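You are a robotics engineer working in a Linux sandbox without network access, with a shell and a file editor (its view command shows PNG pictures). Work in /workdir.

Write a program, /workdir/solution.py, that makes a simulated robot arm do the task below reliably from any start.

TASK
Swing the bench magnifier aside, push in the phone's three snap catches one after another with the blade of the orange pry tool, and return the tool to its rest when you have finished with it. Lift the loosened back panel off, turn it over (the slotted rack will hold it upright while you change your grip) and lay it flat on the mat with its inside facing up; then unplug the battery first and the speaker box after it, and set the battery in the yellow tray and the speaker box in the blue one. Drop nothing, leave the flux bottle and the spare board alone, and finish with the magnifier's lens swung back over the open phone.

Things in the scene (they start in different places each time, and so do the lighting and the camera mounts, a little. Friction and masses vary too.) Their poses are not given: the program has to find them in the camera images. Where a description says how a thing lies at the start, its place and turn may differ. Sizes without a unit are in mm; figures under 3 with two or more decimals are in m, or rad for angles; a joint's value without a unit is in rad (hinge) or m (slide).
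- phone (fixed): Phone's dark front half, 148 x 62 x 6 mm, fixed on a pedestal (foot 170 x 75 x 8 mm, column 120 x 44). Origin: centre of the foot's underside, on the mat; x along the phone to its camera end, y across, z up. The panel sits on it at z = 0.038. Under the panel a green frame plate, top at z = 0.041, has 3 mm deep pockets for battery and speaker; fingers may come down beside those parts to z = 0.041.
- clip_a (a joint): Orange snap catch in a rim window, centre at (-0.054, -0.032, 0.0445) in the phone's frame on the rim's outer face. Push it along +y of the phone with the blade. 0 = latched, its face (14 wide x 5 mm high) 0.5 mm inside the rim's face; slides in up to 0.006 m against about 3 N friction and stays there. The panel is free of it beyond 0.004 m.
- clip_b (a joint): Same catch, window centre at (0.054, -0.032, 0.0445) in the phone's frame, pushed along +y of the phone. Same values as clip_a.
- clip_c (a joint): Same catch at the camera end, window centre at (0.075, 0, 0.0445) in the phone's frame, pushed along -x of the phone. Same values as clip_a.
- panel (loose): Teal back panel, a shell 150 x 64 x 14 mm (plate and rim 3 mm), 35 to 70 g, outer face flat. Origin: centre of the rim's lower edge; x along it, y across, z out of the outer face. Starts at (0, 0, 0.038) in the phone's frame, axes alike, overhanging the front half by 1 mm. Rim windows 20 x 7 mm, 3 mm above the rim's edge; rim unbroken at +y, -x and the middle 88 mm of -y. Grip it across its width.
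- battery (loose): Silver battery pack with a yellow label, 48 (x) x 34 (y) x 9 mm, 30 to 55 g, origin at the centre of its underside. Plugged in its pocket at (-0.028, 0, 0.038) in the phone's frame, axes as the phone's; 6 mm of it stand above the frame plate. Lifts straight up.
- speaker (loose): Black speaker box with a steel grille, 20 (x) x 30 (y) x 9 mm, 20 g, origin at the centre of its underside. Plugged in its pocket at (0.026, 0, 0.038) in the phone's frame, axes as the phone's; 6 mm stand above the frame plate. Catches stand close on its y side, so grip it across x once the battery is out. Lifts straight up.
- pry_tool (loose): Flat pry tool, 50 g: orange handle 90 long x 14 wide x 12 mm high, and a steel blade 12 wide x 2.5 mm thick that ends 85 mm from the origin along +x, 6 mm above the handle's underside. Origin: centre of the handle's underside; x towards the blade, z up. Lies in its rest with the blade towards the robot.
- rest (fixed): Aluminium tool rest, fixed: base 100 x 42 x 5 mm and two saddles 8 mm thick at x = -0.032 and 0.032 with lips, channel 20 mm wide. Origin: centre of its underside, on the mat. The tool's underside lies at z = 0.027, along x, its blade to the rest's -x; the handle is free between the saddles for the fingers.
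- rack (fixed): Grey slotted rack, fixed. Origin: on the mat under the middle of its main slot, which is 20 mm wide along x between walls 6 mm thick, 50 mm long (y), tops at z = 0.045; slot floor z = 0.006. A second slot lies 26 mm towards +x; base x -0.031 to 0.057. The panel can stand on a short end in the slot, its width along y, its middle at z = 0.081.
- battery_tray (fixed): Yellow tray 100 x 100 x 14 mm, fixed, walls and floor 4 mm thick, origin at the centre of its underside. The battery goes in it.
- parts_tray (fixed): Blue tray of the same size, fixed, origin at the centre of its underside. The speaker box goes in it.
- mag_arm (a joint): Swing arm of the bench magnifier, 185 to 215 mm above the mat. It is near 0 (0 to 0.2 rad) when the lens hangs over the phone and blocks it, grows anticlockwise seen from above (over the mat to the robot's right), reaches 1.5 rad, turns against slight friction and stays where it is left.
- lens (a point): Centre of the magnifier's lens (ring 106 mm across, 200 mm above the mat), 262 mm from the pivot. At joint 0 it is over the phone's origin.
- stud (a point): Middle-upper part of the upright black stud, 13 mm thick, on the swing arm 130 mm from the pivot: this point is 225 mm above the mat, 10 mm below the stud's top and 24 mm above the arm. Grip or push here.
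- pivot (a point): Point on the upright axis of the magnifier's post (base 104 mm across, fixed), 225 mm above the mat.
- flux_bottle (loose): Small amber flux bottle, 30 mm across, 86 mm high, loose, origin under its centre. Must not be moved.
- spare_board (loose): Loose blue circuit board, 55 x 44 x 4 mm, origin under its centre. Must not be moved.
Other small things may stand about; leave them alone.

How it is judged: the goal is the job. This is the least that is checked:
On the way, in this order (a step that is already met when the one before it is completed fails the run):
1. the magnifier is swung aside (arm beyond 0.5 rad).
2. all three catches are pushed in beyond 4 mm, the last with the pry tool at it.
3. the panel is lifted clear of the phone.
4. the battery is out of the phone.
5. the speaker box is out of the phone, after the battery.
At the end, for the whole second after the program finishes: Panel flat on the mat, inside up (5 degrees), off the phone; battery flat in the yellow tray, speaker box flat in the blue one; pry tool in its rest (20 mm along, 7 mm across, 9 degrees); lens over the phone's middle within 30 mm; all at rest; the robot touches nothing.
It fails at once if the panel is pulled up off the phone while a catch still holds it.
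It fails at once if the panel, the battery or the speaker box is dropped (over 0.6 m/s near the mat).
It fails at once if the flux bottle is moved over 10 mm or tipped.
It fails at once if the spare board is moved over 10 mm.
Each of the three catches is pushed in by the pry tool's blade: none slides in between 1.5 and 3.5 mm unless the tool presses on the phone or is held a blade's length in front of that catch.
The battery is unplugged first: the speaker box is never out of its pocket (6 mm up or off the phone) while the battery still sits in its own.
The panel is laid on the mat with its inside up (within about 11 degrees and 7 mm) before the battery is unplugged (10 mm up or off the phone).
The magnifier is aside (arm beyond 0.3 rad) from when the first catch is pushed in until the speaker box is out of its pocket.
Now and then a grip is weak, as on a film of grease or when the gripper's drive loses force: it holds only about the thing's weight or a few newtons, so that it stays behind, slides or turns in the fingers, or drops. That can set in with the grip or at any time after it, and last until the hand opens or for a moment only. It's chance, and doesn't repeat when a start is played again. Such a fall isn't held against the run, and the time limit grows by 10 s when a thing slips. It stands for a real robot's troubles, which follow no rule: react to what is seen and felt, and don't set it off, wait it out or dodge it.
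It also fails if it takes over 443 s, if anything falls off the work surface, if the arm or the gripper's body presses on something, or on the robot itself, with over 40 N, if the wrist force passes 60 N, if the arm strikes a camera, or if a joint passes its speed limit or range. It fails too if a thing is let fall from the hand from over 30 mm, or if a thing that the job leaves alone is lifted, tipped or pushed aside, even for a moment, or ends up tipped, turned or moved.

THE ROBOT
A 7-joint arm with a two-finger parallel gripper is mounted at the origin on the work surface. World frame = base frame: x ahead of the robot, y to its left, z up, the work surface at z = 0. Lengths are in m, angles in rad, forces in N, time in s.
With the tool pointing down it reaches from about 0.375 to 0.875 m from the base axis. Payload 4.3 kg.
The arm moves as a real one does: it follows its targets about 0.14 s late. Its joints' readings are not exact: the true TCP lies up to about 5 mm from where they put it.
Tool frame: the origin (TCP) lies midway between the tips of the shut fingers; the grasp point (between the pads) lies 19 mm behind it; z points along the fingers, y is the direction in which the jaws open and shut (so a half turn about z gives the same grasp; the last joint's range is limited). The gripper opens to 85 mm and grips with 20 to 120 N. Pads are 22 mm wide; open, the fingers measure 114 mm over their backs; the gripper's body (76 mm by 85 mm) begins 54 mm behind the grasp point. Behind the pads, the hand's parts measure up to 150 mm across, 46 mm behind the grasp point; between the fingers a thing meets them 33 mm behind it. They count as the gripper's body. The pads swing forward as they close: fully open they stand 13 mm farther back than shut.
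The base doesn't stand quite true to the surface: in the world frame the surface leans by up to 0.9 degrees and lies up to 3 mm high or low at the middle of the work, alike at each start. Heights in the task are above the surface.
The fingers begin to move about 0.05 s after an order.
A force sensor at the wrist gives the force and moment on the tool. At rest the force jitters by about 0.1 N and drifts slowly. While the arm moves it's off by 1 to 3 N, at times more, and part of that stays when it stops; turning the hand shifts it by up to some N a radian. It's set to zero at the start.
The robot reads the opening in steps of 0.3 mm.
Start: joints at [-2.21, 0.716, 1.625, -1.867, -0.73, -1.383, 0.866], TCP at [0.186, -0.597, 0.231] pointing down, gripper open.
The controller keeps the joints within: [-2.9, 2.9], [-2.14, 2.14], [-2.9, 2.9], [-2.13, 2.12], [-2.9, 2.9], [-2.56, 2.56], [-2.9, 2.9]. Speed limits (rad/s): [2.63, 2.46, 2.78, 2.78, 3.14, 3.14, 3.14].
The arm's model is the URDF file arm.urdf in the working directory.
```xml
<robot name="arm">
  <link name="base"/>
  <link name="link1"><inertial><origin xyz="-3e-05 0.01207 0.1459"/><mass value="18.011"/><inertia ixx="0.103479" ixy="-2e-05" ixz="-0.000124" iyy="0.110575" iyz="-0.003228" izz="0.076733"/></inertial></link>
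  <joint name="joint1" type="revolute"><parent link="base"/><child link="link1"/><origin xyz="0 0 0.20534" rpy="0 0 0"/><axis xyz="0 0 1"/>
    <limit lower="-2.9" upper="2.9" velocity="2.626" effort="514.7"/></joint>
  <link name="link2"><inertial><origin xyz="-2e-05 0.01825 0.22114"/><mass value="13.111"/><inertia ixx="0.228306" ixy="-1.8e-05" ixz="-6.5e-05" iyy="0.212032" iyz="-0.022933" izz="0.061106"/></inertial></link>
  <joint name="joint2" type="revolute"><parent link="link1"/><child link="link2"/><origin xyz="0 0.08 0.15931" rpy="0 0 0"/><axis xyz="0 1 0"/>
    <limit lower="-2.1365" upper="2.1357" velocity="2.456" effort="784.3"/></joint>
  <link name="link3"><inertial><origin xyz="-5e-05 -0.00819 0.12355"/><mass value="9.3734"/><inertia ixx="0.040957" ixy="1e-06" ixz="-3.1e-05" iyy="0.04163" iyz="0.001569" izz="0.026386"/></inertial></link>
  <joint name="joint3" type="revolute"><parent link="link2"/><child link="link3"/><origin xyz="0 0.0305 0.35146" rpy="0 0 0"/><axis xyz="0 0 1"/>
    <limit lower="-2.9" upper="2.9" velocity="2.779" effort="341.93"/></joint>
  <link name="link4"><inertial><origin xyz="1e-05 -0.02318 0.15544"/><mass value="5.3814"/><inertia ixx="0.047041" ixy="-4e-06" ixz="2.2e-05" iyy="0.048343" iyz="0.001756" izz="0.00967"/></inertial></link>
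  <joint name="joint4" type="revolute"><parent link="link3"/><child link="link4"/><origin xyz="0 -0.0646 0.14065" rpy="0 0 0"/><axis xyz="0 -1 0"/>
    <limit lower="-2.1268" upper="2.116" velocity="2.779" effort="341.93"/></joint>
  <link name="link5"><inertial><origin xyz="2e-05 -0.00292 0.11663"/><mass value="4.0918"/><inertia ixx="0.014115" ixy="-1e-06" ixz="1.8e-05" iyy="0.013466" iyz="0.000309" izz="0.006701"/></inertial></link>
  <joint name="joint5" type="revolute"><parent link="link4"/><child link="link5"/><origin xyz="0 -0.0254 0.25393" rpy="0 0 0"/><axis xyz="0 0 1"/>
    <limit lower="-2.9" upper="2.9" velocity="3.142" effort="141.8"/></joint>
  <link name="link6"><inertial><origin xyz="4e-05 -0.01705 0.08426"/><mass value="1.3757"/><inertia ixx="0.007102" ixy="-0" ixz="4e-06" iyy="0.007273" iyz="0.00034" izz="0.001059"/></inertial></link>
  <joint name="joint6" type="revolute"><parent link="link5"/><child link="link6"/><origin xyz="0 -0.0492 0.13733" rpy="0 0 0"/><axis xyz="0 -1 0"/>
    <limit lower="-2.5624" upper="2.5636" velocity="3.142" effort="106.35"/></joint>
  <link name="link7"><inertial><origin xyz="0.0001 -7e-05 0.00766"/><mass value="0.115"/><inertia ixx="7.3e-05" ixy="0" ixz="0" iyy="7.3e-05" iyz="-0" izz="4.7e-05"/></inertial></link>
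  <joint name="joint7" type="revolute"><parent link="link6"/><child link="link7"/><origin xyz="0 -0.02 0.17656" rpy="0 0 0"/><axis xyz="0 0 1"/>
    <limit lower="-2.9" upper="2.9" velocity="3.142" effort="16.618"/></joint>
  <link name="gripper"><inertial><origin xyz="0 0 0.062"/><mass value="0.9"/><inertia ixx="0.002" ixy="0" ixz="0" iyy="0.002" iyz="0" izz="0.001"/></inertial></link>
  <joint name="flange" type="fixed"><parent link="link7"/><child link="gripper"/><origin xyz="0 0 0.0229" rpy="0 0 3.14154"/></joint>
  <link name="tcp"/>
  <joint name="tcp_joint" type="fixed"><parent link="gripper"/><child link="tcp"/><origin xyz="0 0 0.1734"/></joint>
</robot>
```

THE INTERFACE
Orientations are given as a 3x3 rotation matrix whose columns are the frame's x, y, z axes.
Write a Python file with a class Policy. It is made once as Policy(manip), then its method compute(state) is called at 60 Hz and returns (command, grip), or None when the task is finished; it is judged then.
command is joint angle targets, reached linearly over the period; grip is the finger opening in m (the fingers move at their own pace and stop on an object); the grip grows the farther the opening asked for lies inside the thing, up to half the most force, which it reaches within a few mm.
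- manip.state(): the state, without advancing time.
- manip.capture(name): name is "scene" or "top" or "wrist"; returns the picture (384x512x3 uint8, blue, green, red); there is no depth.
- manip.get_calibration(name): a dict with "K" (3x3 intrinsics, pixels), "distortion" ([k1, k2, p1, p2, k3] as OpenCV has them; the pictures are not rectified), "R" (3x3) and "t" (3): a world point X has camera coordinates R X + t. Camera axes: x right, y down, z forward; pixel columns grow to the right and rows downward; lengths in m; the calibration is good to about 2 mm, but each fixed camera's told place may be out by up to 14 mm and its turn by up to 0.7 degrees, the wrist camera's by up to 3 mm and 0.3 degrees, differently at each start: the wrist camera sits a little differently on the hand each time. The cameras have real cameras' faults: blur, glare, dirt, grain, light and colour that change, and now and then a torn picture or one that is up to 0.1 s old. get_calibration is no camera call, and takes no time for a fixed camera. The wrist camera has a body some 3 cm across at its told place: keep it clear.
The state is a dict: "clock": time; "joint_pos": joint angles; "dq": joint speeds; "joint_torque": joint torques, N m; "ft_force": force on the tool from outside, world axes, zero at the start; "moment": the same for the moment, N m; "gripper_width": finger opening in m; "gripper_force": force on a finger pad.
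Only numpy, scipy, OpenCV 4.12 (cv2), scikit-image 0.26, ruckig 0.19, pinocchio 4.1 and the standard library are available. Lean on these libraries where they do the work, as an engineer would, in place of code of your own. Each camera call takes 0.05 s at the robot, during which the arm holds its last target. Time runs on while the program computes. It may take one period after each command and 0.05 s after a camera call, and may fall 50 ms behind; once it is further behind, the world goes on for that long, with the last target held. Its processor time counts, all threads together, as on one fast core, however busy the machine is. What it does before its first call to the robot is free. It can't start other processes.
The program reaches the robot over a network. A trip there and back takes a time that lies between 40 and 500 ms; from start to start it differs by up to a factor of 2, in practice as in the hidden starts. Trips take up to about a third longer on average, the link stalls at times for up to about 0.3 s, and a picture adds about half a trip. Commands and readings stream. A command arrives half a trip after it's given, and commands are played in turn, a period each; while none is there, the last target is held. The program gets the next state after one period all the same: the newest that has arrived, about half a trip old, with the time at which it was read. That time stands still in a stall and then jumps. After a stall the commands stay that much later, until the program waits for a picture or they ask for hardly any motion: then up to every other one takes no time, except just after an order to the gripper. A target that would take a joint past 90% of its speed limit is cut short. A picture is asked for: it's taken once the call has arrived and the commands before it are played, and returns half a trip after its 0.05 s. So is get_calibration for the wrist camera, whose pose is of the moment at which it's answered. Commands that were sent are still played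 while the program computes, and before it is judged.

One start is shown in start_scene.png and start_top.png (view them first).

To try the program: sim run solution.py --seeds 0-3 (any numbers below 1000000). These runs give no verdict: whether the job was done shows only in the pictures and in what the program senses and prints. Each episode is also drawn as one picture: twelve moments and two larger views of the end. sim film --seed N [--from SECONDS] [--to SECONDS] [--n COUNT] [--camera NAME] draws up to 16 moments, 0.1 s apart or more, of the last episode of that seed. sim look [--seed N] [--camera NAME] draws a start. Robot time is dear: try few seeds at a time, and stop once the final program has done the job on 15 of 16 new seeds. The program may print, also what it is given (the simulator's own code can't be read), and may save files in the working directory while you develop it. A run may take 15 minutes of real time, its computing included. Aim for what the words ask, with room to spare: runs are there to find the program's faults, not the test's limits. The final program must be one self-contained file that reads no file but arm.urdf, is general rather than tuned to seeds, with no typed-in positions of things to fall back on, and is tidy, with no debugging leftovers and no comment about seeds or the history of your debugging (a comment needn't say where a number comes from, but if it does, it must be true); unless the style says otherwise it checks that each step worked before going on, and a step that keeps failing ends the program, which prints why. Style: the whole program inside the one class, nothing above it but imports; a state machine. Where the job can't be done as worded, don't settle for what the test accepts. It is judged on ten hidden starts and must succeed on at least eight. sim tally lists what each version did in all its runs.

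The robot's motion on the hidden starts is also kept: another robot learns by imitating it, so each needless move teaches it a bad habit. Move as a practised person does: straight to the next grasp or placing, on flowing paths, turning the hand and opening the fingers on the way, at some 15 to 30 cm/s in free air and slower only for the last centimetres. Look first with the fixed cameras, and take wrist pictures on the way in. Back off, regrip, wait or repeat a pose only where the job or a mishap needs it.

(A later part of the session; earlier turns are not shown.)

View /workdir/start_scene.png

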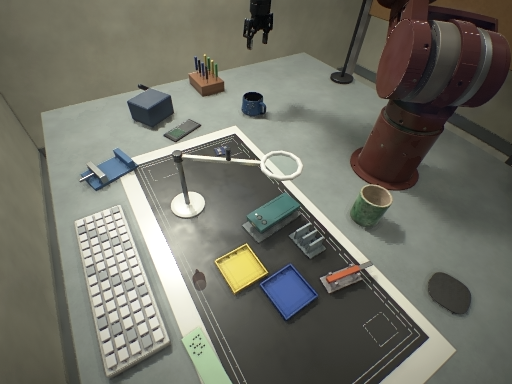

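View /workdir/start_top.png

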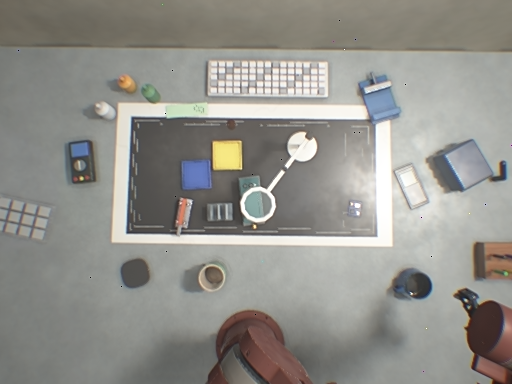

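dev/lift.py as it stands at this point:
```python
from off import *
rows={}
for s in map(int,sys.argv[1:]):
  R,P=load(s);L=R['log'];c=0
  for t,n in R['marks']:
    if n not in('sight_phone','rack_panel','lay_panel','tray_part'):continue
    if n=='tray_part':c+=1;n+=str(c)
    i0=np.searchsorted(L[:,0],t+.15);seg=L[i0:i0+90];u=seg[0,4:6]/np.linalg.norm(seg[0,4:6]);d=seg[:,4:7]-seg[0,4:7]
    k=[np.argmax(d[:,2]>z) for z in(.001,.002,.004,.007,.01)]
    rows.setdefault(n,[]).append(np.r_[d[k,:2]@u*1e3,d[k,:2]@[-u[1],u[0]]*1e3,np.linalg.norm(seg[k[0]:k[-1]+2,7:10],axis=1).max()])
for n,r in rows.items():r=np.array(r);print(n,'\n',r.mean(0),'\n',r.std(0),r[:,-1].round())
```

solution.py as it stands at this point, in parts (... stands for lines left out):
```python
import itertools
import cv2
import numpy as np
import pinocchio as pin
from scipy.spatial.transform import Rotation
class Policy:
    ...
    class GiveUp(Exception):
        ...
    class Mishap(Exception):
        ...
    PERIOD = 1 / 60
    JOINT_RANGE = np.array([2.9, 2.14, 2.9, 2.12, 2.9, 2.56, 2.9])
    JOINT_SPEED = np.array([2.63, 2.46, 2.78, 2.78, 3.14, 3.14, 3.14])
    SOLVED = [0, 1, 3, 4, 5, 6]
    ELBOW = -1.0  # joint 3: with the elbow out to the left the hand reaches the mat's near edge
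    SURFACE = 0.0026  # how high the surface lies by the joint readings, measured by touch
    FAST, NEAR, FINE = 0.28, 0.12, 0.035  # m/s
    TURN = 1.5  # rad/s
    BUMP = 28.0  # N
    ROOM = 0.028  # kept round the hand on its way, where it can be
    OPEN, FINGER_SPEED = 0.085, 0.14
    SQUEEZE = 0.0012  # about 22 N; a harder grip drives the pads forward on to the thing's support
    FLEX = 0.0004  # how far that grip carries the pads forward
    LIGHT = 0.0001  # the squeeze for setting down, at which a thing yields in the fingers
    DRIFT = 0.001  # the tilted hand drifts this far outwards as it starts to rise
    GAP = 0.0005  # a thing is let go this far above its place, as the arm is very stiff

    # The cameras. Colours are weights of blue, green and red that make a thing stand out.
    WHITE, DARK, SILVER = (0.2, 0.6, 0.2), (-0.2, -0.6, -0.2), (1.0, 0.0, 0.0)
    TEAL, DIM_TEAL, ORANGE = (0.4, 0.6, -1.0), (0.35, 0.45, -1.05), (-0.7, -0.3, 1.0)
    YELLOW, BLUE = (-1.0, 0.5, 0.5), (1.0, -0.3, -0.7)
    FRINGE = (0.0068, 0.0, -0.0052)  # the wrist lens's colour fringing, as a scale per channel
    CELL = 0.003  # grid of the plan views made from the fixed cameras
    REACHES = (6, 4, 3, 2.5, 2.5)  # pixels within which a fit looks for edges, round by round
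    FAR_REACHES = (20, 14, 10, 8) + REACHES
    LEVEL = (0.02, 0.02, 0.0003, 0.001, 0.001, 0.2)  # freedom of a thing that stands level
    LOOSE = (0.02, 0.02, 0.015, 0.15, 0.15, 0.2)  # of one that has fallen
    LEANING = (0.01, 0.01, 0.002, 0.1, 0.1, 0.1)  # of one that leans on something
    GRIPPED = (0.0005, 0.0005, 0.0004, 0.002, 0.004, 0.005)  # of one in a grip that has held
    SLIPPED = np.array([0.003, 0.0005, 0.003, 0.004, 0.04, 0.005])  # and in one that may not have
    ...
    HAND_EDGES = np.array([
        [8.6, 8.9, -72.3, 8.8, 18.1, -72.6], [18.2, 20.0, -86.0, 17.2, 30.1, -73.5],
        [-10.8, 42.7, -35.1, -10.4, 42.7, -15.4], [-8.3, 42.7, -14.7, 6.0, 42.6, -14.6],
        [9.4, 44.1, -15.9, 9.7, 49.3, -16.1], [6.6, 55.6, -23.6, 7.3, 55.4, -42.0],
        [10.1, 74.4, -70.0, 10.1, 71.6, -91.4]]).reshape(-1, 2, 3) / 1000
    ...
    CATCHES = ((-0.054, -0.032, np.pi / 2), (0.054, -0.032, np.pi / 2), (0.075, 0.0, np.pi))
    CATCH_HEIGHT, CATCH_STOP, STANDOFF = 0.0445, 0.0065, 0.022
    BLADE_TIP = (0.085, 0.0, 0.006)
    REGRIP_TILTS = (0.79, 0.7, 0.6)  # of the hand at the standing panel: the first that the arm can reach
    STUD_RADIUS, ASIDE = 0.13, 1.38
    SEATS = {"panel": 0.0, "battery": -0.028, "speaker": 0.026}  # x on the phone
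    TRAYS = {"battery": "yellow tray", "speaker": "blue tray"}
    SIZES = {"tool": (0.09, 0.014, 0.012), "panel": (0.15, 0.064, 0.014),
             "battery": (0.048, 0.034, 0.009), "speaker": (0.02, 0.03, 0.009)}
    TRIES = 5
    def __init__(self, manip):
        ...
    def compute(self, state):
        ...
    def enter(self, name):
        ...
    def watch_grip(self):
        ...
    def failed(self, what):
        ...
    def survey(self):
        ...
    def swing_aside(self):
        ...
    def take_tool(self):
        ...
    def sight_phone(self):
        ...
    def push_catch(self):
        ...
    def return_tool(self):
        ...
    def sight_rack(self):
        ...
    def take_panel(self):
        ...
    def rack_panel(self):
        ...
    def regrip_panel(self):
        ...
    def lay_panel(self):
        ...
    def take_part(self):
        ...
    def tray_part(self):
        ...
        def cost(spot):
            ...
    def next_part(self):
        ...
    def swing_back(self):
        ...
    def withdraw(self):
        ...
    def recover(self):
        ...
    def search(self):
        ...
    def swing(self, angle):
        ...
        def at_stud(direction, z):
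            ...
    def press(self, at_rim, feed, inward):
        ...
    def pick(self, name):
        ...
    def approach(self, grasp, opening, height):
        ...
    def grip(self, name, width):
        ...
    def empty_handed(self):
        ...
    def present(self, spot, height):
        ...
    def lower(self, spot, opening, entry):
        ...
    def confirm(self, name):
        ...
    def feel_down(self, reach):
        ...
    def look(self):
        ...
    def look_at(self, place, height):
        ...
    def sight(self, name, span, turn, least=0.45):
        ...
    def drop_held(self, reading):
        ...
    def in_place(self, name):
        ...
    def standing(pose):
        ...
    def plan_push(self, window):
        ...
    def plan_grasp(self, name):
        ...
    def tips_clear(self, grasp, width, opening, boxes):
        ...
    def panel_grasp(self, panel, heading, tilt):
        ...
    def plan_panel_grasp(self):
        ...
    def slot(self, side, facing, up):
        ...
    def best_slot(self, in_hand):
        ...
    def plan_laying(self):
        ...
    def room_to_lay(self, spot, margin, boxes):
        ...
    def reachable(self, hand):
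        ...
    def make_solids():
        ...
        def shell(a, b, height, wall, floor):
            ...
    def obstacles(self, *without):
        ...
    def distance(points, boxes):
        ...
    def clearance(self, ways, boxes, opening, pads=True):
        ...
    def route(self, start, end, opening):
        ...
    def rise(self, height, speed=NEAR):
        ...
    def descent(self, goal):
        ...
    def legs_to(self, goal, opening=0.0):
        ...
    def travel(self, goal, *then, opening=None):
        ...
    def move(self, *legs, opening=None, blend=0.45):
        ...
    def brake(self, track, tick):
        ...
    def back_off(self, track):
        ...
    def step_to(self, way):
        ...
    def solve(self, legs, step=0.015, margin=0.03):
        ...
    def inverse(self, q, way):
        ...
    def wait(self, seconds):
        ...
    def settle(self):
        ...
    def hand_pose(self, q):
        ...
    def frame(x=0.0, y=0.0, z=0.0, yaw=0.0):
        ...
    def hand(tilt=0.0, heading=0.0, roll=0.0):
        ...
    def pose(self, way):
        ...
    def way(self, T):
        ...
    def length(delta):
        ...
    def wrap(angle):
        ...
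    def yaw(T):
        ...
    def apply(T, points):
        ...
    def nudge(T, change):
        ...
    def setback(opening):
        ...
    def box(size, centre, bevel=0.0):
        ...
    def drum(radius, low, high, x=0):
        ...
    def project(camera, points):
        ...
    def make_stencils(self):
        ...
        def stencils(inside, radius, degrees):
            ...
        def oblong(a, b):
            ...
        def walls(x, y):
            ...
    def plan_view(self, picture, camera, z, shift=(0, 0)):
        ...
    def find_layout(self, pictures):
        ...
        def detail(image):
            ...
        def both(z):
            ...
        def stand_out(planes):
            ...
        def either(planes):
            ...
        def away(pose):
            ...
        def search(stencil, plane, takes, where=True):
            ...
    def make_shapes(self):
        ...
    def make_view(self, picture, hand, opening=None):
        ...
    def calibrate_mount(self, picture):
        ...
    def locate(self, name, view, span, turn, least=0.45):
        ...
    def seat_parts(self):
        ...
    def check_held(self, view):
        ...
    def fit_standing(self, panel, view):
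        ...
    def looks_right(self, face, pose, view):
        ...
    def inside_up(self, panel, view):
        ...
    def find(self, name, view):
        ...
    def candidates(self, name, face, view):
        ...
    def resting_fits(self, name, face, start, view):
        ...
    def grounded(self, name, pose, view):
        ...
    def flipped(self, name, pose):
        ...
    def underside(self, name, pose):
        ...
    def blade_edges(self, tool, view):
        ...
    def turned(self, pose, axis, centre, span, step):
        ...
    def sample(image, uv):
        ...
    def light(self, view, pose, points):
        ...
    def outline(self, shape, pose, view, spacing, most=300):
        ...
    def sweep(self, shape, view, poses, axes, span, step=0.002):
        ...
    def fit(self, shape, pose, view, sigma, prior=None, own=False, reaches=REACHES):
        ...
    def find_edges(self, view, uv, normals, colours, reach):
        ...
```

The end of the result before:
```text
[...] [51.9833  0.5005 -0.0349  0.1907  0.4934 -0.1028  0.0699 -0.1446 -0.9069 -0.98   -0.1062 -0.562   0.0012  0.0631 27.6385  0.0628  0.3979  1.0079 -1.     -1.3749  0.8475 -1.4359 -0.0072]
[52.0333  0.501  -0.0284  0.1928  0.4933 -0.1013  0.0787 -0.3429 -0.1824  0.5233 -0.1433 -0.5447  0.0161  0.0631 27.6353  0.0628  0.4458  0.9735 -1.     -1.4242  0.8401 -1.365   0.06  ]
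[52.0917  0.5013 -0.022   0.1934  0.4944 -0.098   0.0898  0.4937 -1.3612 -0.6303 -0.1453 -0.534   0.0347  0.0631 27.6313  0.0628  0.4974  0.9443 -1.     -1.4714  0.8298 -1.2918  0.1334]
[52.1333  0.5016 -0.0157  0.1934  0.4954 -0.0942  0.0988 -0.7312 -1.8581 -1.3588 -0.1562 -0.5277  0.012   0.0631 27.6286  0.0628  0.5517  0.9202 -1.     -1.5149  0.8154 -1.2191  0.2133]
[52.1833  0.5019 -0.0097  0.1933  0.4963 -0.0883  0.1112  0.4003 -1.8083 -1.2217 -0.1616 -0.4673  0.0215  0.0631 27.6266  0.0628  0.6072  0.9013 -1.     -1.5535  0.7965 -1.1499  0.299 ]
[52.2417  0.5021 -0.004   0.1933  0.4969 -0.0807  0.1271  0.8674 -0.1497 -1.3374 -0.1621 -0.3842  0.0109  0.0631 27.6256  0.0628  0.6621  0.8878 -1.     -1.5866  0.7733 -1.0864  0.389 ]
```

```bash
cd /workdir/dev; for s in 0 1 2 3 4 5 6 7 18 101 110 116 119 124 126 129 143 134; do echo -n "$s: "; python lift.py $s | grep -A2 rack_panel | tail -2 | head -1; done
```

```text
0:  [ 0.68  1.08  1.7   2.18  2.31 -0.1  -0.27 -0.38 -0.11  0.05 16.26] 
1:  [0.74 1.3  1.79 2.12 2.32 0.37 0.38 0.26 0.11 0.08 1.86] 
2:  [ 0.88  1.41  1.96  2.11  2.16  0.18  0.25  0.13 -0.06 -0.14  2.04] 
3:  [ 0.76  1.61  2.18  3.04  3.04  0.31  0.37  0.2  -0.57 -0.57  2.05] 
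4:  [0.71 1.24 1.33 1.03 0.89 0.06 0.22 0.33 0.26 0.18 3.14] 
5:  [ 0.93  1.31  1.71  1.97  2.05  0.06 -0.   -0.02  0.11  0.22 12.22] 
6:  [ 0.96  1.49  1.87  2.03  2.26  0.36  0.32  0.15  0.07 -0.03 16.98] 
7:  [ 0.39  0.83  1.19  1.47  2.14 -0.1  -0.26 -0.44 -0.74 -0.98  5.57] 
18:  [ 0.71  1.06  1.1   0.97  0.95  0.21  0.26  0.24 -0.12 -0.51  4.72] 
101:  [0.89 1.11 1.66 1.85 2.02 0.39 0.47 0.65 0.68 0.99 2.8 ] 
110:  [ 0.67  0.92  0.87  0.9   1.07 -0.81 -0.94 -1.18 -1.26 -1.3   3.01] 
116:  [ 0.89  1.34  2.11  2.49  2.85  0.23  0.13 -0.23 -0.61 -1.14  1.93] 
119:  [ 0.68  1.17  1.8   2.48  2.73  0.06  0.03 -0.02 -0.    0.16 11.66] 
124:  [0.68 1.01 1.12 1.55 1.55 0.22 0.33 0.36 0.24 0.24 2.04] 
126:  [ 0.62  0.96  1.04  1.22  1.89  0.09 -0.29 -0.54 -0.78 -0.69  2.25] 
129:  [0.73 1.41 1.92 2.22 2.44 0.32 0.27 0.19 0.22 0.53 2.69] 
143:  [ 1.25  1.39  1.84  2.25  2.39  0.3   0.29  0.24  0.1  -0.    2.25] 
134:  [ 0.65  1.04  1.44  1.2   0.72  0.21  0.26 -0.34 -0.66 -0.71  2.05]
```

```bash
cd /workdir; sed -i 's/DRIFT = 0.001 /DRIFT = 0.002 /' solution.py; grep -n "DRIFT =" solution.py; md5sum solution.py; sim run solution.py --seeds 200-203
```

```text
47:    DRIFT = 0.002  # the tilted hand drifts this far outwards as it starts to rise
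2fb89ff3afa748c4e39661ad32707ef7  solution.py
seed 200: ran (80.2 s, 0.62 s of it while the program computed)
  peaks (forces smoothed over 0.04 s; joint_speed as a share of its limit): {'wrist_N': 27.15, 'joint_speed': 0.6}
seed 201: ran (73.23 s, 0.6 s of it while the program computed)
  peaks (forces smoothed over 0.04 s; joint_speed as a share of its limit): {'wrist_N': 20.97, 'joint_speed': 0.59}
seed 202: ran (77.88 s, 0.63 s of it while the program computed)
  peaks (forces smoothed over 0.04 s; joint_speed as a share of its limit): {'wrist_N': 21.8, 'joint_speed': 0.6}
seed 203: ran (72.71 s, 0.57 s of it while the program computed)
  peaks (forces smoothed over 0.04 s; joint_speed as a share of its limit): {'wrist_N': 23.89, 'joint_speed': 0.6}
seed 200 drawn, picture: /workdir/pics/film_122_200.png
seed 201 drawn, picture: /workdir/pics/film_122_201.png
seed 202 drawn, picture: /workdir/pics/film_122_202.png
seed 203 drawn, picture: /workdir/pics/film_122_203.png
4 run
```

View /workdir/pics/film_122_200.png

View /workdir/pics/film_122_201.png

View /workdir/pics/film_122_202.png

View /workdir/pics/film_122_203.png

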